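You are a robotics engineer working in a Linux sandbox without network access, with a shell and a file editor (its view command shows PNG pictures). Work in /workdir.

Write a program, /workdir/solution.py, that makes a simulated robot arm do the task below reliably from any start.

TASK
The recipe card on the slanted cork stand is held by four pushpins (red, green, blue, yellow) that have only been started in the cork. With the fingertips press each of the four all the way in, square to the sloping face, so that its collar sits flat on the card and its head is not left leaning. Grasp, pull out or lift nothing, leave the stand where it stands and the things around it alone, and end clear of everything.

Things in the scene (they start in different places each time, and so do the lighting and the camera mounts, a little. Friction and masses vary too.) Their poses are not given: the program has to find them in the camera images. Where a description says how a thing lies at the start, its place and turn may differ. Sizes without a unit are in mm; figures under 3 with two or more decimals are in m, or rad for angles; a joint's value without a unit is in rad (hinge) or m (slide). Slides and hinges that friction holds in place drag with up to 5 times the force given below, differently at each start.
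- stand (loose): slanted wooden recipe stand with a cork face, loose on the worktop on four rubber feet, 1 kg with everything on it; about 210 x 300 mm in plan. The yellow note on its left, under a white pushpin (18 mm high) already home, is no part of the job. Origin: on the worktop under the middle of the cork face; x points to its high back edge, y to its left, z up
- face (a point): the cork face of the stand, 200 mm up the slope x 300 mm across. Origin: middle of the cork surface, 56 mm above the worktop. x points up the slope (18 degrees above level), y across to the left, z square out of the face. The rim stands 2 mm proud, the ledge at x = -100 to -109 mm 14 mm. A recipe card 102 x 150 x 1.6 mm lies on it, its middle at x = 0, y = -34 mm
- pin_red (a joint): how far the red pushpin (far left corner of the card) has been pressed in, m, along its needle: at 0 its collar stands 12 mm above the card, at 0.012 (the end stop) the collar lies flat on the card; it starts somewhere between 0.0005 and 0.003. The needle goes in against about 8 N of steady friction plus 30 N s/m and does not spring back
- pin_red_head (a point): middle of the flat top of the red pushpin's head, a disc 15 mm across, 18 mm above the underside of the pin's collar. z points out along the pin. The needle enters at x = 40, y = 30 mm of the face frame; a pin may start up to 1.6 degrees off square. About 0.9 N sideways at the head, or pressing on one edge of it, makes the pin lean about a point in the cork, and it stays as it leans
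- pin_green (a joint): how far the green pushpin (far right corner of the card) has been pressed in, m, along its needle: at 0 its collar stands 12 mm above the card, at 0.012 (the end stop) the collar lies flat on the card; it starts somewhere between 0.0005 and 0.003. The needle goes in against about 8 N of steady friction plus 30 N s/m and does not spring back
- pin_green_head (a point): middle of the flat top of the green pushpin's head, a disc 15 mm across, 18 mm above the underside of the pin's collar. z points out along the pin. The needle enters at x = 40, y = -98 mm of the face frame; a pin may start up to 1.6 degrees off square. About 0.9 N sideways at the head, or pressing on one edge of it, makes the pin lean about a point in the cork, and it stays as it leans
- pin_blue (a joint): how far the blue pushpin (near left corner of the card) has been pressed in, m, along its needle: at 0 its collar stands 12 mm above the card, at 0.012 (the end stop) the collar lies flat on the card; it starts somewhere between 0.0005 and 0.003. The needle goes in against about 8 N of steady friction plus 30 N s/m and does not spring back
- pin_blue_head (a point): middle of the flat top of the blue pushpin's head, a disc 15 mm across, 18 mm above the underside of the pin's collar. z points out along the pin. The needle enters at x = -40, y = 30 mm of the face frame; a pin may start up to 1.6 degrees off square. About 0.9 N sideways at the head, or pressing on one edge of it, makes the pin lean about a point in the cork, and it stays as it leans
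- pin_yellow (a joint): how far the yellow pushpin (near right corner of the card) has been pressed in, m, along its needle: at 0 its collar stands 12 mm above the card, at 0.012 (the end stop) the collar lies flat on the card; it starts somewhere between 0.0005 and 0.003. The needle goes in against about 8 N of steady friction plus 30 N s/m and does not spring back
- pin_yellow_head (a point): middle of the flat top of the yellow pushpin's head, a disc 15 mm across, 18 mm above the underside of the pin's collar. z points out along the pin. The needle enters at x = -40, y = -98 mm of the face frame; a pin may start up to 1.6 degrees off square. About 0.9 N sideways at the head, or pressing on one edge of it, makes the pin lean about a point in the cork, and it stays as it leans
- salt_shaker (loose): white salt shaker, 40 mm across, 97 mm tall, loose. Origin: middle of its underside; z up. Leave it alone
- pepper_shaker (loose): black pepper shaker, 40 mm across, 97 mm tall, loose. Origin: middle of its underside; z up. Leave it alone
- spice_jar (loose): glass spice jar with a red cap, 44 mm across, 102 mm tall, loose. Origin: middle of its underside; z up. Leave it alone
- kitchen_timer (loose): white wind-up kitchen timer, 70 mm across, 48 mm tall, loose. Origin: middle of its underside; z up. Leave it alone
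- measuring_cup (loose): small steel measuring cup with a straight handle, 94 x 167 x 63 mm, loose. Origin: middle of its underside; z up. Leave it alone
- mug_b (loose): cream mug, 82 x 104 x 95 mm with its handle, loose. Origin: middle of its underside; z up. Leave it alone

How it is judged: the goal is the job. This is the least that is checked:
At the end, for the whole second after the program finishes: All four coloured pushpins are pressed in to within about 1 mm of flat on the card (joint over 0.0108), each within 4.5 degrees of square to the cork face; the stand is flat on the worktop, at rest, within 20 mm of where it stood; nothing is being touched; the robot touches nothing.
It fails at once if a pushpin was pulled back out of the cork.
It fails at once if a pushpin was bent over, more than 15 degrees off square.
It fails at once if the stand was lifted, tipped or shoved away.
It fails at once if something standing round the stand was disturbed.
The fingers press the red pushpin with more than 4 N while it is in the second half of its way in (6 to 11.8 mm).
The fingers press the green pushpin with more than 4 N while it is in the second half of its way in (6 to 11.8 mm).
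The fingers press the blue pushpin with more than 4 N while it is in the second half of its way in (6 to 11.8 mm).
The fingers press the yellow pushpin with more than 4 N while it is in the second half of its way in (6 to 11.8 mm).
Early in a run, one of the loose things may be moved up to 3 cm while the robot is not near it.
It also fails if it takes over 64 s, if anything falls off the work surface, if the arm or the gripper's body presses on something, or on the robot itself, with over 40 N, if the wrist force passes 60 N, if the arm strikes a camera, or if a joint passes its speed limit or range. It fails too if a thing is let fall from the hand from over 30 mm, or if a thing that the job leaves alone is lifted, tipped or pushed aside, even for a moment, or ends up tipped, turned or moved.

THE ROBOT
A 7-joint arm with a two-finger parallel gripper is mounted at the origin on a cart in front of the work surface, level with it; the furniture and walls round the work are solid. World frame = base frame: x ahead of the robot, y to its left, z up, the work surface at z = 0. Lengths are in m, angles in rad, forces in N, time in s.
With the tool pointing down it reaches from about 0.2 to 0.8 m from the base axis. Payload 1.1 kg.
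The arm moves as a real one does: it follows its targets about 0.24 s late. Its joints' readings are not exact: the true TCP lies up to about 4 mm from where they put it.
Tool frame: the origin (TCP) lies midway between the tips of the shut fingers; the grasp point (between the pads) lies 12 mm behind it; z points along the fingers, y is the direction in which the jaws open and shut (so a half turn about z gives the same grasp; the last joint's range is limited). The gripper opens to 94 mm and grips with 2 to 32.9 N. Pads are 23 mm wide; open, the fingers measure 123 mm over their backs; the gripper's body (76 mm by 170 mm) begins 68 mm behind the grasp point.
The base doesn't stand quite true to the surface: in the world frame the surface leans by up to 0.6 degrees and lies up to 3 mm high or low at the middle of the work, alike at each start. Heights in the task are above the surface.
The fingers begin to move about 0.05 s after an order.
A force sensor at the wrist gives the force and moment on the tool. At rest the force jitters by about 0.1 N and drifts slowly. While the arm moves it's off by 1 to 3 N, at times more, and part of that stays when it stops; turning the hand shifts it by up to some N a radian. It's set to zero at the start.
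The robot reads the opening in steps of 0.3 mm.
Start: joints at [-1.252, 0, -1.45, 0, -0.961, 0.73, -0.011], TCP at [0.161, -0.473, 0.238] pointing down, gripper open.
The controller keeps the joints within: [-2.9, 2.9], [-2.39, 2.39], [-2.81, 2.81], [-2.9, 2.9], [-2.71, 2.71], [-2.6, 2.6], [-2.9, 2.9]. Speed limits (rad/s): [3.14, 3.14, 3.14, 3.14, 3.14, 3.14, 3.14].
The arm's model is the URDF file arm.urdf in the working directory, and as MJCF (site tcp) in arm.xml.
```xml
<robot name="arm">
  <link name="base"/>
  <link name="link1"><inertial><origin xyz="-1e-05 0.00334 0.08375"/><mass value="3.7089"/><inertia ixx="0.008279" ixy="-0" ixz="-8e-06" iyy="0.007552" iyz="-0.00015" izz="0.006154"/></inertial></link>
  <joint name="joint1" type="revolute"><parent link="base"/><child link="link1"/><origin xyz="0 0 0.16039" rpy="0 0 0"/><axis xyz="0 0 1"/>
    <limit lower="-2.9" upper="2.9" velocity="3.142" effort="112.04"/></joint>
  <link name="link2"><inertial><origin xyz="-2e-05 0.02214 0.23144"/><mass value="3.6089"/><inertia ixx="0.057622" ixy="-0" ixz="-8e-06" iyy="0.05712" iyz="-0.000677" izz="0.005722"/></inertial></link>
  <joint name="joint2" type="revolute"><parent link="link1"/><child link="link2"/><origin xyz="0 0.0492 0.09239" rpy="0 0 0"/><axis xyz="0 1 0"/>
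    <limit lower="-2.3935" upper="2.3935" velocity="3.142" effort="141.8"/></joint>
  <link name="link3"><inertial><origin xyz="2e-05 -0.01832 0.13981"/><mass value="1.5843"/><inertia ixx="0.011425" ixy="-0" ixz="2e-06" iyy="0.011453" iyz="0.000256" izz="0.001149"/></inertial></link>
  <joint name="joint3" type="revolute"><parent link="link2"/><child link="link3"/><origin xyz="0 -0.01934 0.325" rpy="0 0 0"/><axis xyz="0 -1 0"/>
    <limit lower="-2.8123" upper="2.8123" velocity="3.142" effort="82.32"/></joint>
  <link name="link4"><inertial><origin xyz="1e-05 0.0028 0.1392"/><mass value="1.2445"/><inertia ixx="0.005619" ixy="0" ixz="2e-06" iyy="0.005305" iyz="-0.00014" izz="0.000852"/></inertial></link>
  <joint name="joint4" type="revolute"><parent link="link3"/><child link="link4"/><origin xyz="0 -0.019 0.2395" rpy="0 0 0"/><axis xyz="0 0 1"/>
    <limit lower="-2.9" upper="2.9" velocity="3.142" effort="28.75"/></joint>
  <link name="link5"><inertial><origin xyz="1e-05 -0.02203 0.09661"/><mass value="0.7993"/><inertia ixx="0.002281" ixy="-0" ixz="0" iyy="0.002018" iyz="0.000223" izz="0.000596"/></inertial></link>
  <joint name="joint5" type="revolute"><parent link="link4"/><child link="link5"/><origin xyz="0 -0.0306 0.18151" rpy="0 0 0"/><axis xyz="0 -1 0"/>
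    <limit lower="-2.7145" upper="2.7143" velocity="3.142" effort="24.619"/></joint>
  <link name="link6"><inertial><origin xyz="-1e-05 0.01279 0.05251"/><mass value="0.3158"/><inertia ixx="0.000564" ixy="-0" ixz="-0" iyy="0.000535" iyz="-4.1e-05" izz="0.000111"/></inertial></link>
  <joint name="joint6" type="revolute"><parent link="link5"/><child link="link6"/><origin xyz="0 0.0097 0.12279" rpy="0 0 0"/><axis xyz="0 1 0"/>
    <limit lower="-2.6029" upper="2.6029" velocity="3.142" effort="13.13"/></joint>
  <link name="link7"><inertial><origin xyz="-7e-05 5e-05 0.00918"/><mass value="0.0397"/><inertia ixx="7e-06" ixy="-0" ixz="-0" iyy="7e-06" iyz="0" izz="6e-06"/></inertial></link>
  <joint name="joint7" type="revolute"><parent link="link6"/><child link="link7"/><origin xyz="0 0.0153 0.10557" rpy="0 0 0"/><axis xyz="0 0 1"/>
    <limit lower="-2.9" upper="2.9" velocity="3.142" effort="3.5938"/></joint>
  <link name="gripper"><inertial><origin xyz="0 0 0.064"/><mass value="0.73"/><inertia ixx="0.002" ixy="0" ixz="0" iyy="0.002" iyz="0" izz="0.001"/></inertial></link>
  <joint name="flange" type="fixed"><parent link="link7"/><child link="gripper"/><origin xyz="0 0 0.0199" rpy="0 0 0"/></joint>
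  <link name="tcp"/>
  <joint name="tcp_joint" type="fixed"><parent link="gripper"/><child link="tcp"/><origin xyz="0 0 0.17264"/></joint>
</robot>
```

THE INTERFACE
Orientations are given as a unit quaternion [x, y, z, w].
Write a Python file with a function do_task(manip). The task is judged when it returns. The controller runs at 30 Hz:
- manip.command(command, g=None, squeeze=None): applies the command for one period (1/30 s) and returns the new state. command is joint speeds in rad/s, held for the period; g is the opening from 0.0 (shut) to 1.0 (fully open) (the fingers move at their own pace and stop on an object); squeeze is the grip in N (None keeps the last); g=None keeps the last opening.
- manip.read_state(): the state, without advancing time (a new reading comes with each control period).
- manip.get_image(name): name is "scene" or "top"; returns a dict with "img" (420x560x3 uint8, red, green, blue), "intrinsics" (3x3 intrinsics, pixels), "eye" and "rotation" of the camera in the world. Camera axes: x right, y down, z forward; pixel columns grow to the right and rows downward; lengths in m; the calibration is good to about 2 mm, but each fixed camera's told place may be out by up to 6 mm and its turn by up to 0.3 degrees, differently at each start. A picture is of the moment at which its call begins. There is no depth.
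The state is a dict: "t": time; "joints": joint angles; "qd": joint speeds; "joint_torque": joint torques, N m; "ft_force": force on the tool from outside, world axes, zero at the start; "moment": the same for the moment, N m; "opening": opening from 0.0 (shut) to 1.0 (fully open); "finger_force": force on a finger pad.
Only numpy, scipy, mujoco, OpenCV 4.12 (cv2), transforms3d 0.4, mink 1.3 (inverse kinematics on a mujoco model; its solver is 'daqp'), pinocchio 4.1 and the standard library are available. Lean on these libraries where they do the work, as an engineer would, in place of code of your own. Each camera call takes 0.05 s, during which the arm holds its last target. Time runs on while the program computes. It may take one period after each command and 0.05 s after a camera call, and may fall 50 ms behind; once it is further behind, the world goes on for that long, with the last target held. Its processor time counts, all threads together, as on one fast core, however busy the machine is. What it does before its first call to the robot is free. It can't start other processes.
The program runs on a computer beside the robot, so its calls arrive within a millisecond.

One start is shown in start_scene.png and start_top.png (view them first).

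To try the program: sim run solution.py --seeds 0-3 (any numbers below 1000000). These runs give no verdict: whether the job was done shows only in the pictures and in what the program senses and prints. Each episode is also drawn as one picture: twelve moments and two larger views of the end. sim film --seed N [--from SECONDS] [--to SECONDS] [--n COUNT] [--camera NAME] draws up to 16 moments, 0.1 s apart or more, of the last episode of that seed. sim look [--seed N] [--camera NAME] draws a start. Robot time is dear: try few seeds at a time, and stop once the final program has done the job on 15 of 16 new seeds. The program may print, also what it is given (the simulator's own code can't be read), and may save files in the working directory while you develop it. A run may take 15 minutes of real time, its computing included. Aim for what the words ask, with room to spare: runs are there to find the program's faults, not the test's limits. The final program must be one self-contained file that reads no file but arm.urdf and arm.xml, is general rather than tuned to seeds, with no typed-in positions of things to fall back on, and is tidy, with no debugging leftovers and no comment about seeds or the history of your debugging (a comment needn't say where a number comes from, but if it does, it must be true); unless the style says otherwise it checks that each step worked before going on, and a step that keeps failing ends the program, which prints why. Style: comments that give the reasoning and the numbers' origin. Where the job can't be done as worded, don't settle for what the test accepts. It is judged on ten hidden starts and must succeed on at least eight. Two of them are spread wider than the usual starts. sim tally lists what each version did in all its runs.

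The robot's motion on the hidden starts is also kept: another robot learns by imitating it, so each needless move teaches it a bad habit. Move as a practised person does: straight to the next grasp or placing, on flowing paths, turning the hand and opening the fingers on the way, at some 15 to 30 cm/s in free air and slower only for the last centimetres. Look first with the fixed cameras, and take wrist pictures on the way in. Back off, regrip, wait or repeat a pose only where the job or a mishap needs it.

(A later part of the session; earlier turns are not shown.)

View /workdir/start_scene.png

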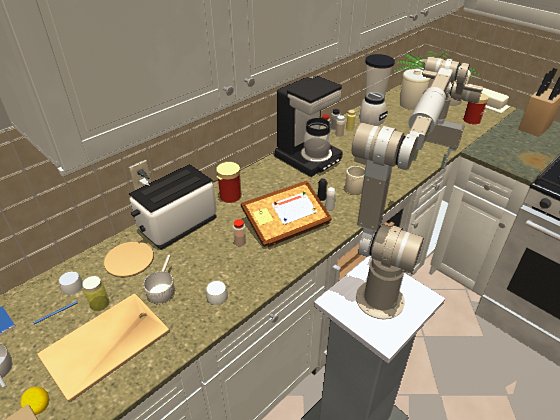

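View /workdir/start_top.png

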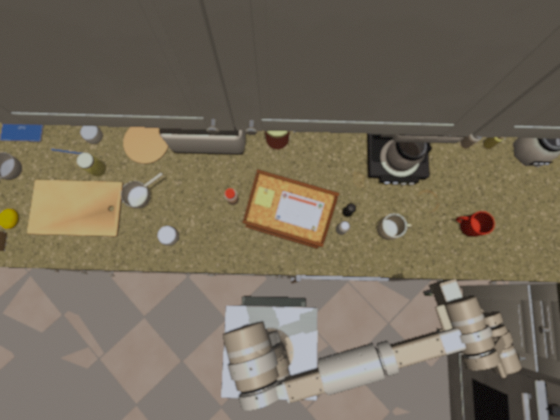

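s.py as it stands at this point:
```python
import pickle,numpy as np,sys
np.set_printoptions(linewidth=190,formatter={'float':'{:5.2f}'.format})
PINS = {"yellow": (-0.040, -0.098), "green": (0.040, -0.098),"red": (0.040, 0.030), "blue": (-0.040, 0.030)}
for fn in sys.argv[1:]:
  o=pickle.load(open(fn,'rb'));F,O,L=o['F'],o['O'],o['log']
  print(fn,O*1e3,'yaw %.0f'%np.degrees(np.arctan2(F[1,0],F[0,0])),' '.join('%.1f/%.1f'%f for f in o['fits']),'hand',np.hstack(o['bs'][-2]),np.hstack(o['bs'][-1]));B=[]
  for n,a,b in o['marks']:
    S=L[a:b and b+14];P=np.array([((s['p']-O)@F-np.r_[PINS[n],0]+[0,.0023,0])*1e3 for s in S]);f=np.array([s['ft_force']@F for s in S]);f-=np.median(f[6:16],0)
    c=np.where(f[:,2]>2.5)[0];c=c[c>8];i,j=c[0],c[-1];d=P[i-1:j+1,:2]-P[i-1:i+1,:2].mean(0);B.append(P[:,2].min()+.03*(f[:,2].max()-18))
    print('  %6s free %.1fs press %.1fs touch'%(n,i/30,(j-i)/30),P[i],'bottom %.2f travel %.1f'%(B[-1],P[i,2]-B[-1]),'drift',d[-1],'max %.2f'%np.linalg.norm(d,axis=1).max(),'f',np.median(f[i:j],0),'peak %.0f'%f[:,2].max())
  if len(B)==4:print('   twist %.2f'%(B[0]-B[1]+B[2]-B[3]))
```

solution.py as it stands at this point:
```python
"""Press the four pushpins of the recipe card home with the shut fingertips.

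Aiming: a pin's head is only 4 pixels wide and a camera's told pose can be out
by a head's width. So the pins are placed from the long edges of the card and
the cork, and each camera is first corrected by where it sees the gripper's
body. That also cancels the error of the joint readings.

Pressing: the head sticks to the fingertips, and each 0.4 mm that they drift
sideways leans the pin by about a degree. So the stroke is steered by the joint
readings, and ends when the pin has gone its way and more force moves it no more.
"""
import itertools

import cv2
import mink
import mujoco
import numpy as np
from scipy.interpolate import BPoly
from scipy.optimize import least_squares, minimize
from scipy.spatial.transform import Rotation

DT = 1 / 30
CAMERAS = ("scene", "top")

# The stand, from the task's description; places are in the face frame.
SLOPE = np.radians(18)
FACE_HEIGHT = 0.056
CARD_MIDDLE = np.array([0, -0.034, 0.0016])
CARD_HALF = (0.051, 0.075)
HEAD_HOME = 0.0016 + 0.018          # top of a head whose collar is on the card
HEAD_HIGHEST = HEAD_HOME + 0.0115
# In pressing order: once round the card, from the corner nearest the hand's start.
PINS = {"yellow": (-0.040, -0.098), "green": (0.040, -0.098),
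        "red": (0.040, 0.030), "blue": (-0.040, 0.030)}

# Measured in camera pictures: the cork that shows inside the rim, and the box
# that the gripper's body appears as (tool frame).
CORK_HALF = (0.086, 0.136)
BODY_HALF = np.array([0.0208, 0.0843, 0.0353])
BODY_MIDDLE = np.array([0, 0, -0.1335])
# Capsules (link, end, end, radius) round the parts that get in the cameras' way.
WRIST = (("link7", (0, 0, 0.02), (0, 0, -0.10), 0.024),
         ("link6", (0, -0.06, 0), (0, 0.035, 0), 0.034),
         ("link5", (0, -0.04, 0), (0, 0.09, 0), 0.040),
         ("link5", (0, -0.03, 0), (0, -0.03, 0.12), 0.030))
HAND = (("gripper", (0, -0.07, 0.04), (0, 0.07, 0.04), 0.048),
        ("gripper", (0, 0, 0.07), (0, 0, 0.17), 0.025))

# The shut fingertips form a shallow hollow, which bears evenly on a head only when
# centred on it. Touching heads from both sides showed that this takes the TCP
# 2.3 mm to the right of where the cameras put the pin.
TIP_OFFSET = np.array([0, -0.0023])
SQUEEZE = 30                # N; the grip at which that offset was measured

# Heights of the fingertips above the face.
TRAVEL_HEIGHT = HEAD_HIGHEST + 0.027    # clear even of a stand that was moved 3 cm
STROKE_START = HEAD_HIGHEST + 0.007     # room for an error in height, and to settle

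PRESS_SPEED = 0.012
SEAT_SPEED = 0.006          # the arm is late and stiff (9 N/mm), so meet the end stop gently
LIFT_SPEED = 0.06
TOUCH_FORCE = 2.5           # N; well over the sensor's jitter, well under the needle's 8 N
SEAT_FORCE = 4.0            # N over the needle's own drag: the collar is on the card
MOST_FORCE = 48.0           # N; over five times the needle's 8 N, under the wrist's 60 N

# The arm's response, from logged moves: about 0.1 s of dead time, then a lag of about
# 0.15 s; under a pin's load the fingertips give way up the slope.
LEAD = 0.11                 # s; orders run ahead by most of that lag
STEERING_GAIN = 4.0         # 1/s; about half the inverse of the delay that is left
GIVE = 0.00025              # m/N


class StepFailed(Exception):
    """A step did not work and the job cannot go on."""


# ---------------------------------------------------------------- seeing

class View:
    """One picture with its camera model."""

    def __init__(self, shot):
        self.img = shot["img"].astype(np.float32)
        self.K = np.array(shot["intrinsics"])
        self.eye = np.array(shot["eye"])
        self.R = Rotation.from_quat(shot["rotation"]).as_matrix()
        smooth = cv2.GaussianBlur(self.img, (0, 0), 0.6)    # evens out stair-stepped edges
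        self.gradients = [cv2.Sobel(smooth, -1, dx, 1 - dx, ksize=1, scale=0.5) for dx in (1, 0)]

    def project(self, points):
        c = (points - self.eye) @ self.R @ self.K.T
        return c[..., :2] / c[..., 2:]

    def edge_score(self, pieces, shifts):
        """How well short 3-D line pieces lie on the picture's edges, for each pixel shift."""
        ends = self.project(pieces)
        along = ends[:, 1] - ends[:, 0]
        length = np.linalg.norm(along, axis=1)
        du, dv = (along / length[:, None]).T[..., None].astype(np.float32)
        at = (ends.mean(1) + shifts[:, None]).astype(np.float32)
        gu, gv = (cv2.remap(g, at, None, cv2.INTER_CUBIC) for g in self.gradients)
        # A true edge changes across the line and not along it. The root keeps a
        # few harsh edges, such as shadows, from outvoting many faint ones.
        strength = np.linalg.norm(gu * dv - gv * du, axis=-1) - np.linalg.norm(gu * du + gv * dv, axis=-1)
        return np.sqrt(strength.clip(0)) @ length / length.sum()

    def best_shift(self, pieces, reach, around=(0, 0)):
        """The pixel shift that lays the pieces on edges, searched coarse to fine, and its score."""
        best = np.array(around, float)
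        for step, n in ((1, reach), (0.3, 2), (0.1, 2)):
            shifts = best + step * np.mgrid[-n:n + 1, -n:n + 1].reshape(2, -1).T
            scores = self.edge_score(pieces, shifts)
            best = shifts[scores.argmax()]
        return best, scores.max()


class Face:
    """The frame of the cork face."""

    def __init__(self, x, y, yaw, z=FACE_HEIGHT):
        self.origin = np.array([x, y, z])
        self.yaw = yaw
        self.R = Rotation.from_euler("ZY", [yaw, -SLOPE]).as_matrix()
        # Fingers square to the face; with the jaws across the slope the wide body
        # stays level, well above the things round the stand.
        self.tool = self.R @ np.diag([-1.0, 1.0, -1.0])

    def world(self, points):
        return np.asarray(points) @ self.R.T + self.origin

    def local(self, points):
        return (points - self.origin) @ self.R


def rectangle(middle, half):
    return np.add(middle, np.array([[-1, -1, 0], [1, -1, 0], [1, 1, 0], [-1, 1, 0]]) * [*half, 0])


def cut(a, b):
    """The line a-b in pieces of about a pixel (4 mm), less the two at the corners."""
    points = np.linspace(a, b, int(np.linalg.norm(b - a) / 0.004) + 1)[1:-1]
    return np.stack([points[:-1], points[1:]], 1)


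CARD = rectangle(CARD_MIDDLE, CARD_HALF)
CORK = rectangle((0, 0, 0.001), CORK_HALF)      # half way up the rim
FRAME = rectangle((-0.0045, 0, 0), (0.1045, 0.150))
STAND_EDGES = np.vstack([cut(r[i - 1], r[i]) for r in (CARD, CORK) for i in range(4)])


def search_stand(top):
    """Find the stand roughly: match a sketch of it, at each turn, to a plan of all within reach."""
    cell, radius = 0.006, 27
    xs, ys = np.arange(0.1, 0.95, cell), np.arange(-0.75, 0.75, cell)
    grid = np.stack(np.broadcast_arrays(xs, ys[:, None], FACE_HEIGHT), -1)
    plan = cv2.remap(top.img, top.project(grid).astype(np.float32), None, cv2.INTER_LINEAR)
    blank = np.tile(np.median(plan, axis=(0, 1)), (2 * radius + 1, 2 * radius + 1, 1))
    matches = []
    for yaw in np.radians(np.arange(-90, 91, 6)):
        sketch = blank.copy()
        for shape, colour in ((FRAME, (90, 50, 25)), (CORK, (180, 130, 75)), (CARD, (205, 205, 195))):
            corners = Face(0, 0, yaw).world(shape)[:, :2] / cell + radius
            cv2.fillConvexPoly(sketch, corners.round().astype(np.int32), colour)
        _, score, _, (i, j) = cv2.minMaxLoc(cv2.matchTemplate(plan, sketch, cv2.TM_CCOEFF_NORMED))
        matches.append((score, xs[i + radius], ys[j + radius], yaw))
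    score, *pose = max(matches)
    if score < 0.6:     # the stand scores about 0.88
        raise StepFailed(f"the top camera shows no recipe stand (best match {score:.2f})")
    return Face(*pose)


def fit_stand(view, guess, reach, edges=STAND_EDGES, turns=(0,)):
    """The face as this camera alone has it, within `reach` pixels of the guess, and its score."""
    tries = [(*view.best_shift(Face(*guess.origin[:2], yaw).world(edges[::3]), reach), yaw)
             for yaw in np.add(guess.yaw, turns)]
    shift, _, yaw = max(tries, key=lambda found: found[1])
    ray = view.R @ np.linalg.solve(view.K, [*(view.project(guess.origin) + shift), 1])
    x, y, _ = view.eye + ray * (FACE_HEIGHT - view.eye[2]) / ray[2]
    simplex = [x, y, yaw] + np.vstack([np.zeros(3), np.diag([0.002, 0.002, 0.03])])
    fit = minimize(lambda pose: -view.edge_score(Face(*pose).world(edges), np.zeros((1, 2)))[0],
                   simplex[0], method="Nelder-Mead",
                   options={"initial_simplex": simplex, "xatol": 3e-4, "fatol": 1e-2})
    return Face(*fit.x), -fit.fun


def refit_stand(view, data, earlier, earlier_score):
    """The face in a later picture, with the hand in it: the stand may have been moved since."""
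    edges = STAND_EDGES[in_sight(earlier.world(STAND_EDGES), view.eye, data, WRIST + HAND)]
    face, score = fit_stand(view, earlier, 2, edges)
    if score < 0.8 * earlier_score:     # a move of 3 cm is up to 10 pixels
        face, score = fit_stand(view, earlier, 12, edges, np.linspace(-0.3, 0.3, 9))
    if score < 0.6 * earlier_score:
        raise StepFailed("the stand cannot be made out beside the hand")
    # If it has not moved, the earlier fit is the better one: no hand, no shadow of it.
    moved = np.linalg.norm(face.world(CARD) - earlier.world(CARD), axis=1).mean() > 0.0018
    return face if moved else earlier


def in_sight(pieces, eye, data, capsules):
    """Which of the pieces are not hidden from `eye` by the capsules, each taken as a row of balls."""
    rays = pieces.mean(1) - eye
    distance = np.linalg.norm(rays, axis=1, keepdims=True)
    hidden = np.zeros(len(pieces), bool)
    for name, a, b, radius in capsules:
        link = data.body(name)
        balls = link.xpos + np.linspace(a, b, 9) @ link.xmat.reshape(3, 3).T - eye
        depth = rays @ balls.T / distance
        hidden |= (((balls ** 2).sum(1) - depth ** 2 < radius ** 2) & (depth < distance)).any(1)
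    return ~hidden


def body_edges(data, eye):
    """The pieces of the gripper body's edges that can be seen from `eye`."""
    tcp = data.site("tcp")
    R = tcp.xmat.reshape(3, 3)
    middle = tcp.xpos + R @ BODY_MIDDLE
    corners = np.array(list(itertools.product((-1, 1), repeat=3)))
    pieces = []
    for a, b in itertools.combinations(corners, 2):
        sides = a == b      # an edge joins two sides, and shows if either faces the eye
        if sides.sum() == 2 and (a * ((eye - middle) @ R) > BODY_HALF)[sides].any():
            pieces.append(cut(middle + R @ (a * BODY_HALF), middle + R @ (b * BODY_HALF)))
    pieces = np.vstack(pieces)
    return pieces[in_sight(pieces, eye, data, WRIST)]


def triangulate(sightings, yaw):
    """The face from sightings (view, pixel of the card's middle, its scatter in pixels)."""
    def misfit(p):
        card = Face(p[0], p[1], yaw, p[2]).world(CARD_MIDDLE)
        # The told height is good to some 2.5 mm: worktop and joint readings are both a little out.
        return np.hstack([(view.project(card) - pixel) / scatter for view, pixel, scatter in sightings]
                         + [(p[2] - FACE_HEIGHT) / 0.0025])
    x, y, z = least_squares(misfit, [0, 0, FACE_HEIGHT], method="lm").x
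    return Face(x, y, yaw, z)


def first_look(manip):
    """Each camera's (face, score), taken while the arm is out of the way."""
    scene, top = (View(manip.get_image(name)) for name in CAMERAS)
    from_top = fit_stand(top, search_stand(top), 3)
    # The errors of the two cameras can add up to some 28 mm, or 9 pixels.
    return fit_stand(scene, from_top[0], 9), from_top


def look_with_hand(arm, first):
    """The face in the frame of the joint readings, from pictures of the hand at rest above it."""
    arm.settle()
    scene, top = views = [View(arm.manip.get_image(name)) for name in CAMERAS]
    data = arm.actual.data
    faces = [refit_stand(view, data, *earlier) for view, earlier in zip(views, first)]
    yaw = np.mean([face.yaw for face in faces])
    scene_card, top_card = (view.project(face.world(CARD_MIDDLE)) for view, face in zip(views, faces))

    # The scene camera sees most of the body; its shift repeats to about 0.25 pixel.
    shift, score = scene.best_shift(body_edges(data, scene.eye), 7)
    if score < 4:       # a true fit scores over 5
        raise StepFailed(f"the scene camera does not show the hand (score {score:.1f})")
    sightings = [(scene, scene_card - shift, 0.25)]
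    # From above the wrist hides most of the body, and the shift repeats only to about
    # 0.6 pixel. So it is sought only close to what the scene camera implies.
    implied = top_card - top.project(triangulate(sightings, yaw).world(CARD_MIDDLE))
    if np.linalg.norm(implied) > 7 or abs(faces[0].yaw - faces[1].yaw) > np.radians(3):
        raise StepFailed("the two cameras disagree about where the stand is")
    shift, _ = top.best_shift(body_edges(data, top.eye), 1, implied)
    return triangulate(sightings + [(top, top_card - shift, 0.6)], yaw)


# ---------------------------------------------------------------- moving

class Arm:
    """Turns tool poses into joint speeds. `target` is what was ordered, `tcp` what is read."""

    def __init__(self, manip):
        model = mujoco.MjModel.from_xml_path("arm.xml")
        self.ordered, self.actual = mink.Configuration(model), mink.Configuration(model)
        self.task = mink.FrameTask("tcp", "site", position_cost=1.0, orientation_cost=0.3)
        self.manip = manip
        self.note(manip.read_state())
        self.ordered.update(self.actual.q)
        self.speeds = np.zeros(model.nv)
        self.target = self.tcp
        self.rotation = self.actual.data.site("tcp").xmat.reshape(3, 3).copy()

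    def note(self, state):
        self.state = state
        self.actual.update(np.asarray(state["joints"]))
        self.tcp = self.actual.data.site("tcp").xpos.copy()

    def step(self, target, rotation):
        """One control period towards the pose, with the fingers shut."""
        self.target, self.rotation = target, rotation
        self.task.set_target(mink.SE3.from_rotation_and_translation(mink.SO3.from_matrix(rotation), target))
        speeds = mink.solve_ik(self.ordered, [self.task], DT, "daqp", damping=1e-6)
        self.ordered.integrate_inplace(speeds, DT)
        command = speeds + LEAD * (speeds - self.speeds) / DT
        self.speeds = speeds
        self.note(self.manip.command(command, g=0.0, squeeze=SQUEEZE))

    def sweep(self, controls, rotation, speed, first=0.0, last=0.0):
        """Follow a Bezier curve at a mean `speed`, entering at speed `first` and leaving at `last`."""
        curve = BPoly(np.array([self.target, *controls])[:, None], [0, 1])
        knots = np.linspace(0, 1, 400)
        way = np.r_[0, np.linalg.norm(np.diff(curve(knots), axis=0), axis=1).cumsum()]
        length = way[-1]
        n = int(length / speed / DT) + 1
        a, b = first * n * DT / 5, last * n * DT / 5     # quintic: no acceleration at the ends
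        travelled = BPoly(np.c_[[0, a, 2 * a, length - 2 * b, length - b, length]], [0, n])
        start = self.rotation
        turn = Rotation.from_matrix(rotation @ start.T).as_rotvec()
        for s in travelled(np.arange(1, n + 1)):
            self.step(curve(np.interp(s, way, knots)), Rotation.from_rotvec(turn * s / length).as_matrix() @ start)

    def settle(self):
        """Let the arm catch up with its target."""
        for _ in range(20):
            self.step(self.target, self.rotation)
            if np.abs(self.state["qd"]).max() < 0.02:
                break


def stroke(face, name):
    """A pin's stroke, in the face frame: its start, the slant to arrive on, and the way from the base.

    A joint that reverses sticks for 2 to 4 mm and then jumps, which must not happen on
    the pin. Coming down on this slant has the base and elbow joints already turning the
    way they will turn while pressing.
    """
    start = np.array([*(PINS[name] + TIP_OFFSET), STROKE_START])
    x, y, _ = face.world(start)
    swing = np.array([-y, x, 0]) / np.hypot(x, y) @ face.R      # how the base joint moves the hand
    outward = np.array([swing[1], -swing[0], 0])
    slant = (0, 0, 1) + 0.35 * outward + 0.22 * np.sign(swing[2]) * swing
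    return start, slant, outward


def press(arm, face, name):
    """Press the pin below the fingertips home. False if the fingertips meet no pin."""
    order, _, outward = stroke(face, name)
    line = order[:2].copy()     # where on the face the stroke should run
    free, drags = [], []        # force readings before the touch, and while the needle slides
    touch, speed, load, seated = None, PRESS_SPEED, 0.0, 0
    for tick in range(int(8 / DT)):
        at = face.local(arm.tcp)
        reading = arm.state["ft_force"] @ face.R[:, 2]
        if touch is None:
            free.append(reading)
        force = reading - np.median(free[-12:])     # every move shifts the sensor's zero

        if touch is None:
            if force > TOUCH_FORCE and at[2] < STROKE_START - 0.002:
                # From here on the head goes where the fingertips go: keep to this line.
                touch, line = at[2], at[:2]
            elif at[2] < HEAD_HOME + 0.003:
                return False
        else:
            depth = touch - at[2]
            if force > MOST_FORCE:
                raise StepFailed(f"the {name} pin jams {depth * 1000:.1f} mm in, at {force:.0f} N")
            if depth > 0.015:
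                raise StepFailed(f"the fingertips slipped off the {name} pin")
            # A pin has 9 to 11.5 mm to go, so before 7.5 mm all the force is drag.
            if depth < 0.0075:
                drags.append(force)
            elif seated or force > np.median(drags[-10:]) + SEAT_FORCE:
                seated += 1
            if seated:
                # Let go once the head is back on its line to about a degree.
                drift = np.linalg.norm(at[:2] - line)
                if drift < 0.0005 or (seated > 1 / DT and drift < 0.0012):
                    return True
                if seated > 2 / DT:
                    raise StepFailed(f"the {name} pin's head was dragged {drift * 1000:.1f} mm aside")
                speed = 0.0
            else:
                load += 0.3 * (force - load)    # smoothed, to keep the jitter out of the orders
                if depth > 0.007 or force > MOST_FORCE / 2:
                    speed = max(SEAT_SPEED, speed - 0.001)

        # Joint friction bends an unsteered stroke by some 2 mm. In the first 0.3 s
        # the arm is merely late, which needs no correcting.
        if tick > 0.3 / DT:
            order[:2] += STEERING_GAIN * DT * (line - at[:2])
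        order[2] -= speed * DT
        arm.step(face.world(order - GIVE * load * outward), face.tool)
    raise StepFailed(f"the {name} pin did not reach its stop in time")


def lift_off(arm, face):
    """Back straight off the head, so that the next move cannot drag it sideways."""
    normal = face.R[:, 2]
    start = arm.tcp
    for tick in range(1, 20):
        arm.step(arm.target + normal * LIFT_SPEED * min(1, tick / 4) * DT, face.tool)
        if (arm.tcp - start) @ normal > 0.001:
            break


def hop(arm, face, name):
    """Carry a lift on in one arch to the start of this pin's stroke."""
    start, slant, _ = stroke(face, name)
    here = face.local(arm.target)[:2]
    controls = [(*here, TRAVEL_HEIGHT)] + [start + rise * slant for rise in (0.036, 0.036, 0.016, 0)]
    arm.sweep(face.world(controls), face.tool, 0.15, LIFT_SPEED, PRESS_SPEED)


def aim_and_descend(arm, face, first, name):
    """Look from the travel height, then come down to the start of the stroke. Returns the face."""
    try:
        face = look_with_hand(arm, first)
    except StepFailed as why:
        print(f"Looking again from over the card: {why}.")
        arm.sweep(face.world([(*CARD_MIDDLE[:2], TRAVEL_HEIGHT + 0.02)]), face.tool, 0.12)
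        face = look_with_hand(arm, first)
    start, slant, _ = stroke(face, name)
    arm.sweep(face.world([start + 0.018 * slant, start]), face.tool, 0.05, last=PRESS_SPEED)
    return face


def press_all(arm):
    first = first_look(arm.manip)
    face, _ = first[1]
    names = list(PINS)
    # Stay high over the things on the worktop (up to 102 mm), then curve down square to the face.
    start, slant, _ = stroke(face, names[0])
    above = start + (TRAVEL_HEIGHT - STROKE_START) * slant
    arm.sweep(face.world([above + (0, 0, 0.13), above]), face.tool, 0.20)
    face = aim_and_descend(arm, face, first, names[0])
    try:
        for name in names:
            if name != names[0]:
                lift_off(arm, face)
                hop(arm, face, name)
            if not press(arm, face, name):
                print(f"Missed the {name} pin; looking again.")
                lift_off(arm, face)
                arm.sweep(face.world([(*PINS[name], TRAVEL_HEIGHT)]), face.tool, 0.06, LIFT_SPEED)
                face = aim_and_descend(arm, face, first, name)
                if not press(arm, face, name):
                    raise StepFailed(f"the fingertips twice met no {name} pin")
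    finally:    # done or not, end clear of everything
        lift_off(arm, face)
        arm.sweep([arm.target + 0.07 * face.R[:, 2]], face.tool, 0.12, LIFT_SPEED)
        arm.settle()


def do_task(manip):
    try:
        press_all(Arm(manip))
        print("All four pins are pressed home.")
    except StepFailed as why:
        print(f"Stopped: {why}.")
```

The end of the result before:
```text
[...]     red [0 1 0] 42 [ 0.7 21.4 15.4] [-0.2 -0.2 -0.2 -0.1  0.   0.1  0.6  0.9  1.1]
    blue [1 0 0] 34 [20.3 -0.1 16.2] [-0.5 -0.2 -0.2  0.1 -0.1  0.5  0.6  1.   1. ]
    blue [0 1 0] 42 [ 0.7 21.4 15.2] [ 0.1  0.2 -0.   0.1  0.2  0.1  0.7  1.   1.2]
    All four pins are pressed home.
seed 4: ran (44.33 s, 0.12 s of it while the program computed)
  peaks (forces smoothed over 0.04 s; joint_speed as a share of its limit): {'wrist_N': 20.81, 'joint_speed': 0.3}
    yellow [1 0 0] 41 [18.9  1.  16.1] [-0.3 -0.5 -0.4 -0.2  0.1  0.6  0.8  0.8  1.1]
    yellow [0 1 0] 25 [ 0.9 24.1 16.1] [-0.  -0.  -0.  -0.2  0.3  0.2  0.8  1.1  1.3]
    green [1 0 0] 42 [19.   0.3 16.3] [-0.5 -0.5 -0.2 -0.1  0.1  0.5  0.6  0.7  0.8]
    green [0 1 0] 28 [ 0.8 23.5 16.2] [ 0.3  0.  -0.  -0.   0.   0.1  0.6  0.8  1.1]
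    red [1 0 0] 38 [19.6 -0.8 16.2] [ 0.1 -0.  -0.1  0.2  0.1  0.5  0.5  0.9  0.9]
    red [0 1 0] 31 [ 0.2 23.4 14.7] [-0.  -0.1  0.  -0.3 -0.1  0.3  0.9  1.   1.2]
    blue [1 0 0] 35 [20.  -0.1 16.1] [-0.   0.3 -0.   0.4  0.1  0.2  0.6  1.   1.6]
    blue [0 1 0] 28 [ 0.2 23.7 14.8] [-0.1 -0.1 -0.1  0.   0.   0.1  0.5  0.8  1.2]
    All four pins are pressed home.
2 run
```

```bash
cd /workdir; python3 - <<'E'
s=open('part1.py').read()
s=s.replace("under a pin's load the fingertips give way up the slope.","under load the fingertips give way outwards by 0.25 to 0.4 mm/N.").replace("GIVE = 0.00025              # m/N","GIVE = 0.00025              # m/N; ordered in advance, and the steering does the rest")
open('part1.py','w').write(s)
E
cat part1.py part2.py > solution.py; cat > x6.py <<'E'

_f=first_look
def first_look(m):
    r=_f(m);a=r[0][0].origin[0]*1e5
    return [(Face(f.origin[0]+.03*np.cos(a),f.origin[1]+.03*np.sin(a),f.yaw+.12*np.sin(3*a)),s) for f,s in r]
E
cat > x7.py <<'E'

_l=look_with_hand;N=[0]
def look_with_hand(a,b):
    f=_l(a,b);N[0]+=1
    if N[0]==1: raise StepFailed('injected')
    if N[0]==2:f.origin=f.world([0,.032,0])
    return f
E
cat solution.py x6.py wrap.py > dev.py;sim run dev.py --seeds 3-5 > out; cat solution.py x7.py > dev.py;sim run dev.py --seeds 6 >> out; grep -v 'drawn\|printed' out;python3 s.py $(grep -o 'd/r_.*' out)
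```

```text
seed 3: ran (17.96 s, 0.16 s of it while the program computed)
  peaks (forces smoothed over 0.04 s; joint_speed as a share of its limit): {'wrist_N': 21.47, 'joint_speed': 0.3}
    All four pins are pressed home.
    d/r_431352.pkl
seed 4: ran (18.12 s, 0.15 s of it while the program computed)
  peaks (forces smoothed over 0.04 s; joint_speed as a share of its limit): {'wrist_N': 21.78, 'joint_speed': 0.26}
    All four pins are pressed home.
    d/r_424773.pkl
seed 5: ran (18.61 s, 0.17 s of it while the program computed)
  peaks (forces smoothed over 0.04 s; joint_speed as a share of its limit): {'wrist_N': 19.44, 'joint_speed': 0.34}
    All four pins are pressed home.
    d/r_429429.pkl
3 run
seed 6: ran (23.44 s, 0.11 s of it while the program computed)
  peaks (forces smoothed over 0.04 s; joint_speed as a share of its limit): {'wrist_N': 19.75, 'joint_speed': 0.26}
    Looking again from over the card: injected.
    Missed the yellow pin; looking again.
    All four pins are pressed home.
1 run
d/r_431352.pkl [483.63 107.65 53.14] yaw 13 5.5/2.6 8.2/6.4 4.7/15.5 7.9/27.5 5.4/26.9 hand [-1.00 -1.70  6.41] [ 0.68  0.06  5.24]
  yellow free 0.8s press 1.3s touch [-0.20  0.05 30.71] bottom 20.64 travel 10.1 drift [-0.00  0.04] max 0.72 f [ 0.64  1.06 11.74] peak 21
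   green free 0.9s press 1.3s touch [-0.16 -0.03 29.28] bottom 19.84 travel 9.4 drift [ 0.28 -0.13] max 0.84 f [ 0.36  1.69 12.12] peak 20
     red free 0.7s press 1.5s touch [ 0.10 -1.28 31.30] bottom 20.75 travel 10.5 drift [ 0.21  0.22] max 1.33 f [ 0.58  1.67 12.07] peak 18
    blue free 0.7s press 1.3s touch [-0.02 -0.20 31.57] bottom 21.48 travel 10.1 drift [ 0.01 -0.00] max 1.14 f [ 0.57  0.79 11.97] peak 21
   twist 0.06
d/r_424773.pkl [479.09 -9.88 53.17] yaw -9 5.5/5.4 7.6/6.4 7.3/31.7 3.4/12.7 5.3/32.0 hand [-0.40 -0.70  7.38] [-0.45  1.95  5.67]
  yellow free 0.8s press 1.4s touch [-0.93  0.04 30.45] bottom 20.03 travel 10.4 drift [ 0.11  0.07] max 0.90 f [ 0.68  1.17 12.63] peak 20
   green free 0.8s press 1.6s touch [-0.20  0.01 30.82] bottom 19.02 travel 11.8 drift [ 0.04 -0.06] max 1.03 f [ 0.15  0.03 11.59] peak 18
     red free 0.8s press 1.6s touch [ 0.19 -1.07 30.89] bottom 19.46 travel 11.4 drift [ 0.11  0.05] max 1.44 f [ 0.38  1.87 12.16] peak 19
    blue free 0.8s press 1.3s touch [ 0.07 -0.55 30.46] bottom 20.48 travel 10.0 drift [ 0.03  0.01] max 1.33 f [-0.39  2.11 12.19] peak 22
   twist -0.02
d/r_429429.pkl [509.79 41.89 53.16] yaw -5 5.8/1.8 8.6/8.1 4.1/23.9 8.6/33.9 5.9/34.5 hand [-1.60 -1.50  6.77] [-0.40  0.11  5.59]
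  yellow free 0.7s press 1.6s touch [-0.82 -0.14 31.87] bottom 19.81 travel 12.1 drift [-0.03  0.48] max 0.99 f [ 0.36  0.79 10.58] peak 19
   green free 0.8s press 1.7s touch [-0.21  0.13 30.86] bottom 18.92 travel 11.9 drift [ 0.14  0.17] max 1.25 f [ 0.80  1.14 12.57] peak 19
     red free 0.9s press 1.4s touch [ 0.04 -0.93 29.51] bottom 19.44 travel 10.1 drift [ 0.26  0.39] max 1.63 f [-0.01  0.67 12.17] peak 19
    blue free 0.8s press 1.4s touch [-0.11 -0.01 30.79] bottom 20.46 travel 10.3 drift [ 0.18 -0.03] max 1.79 f [ 0.14  1.18 11.98] peak 19
   twist -0.13
```

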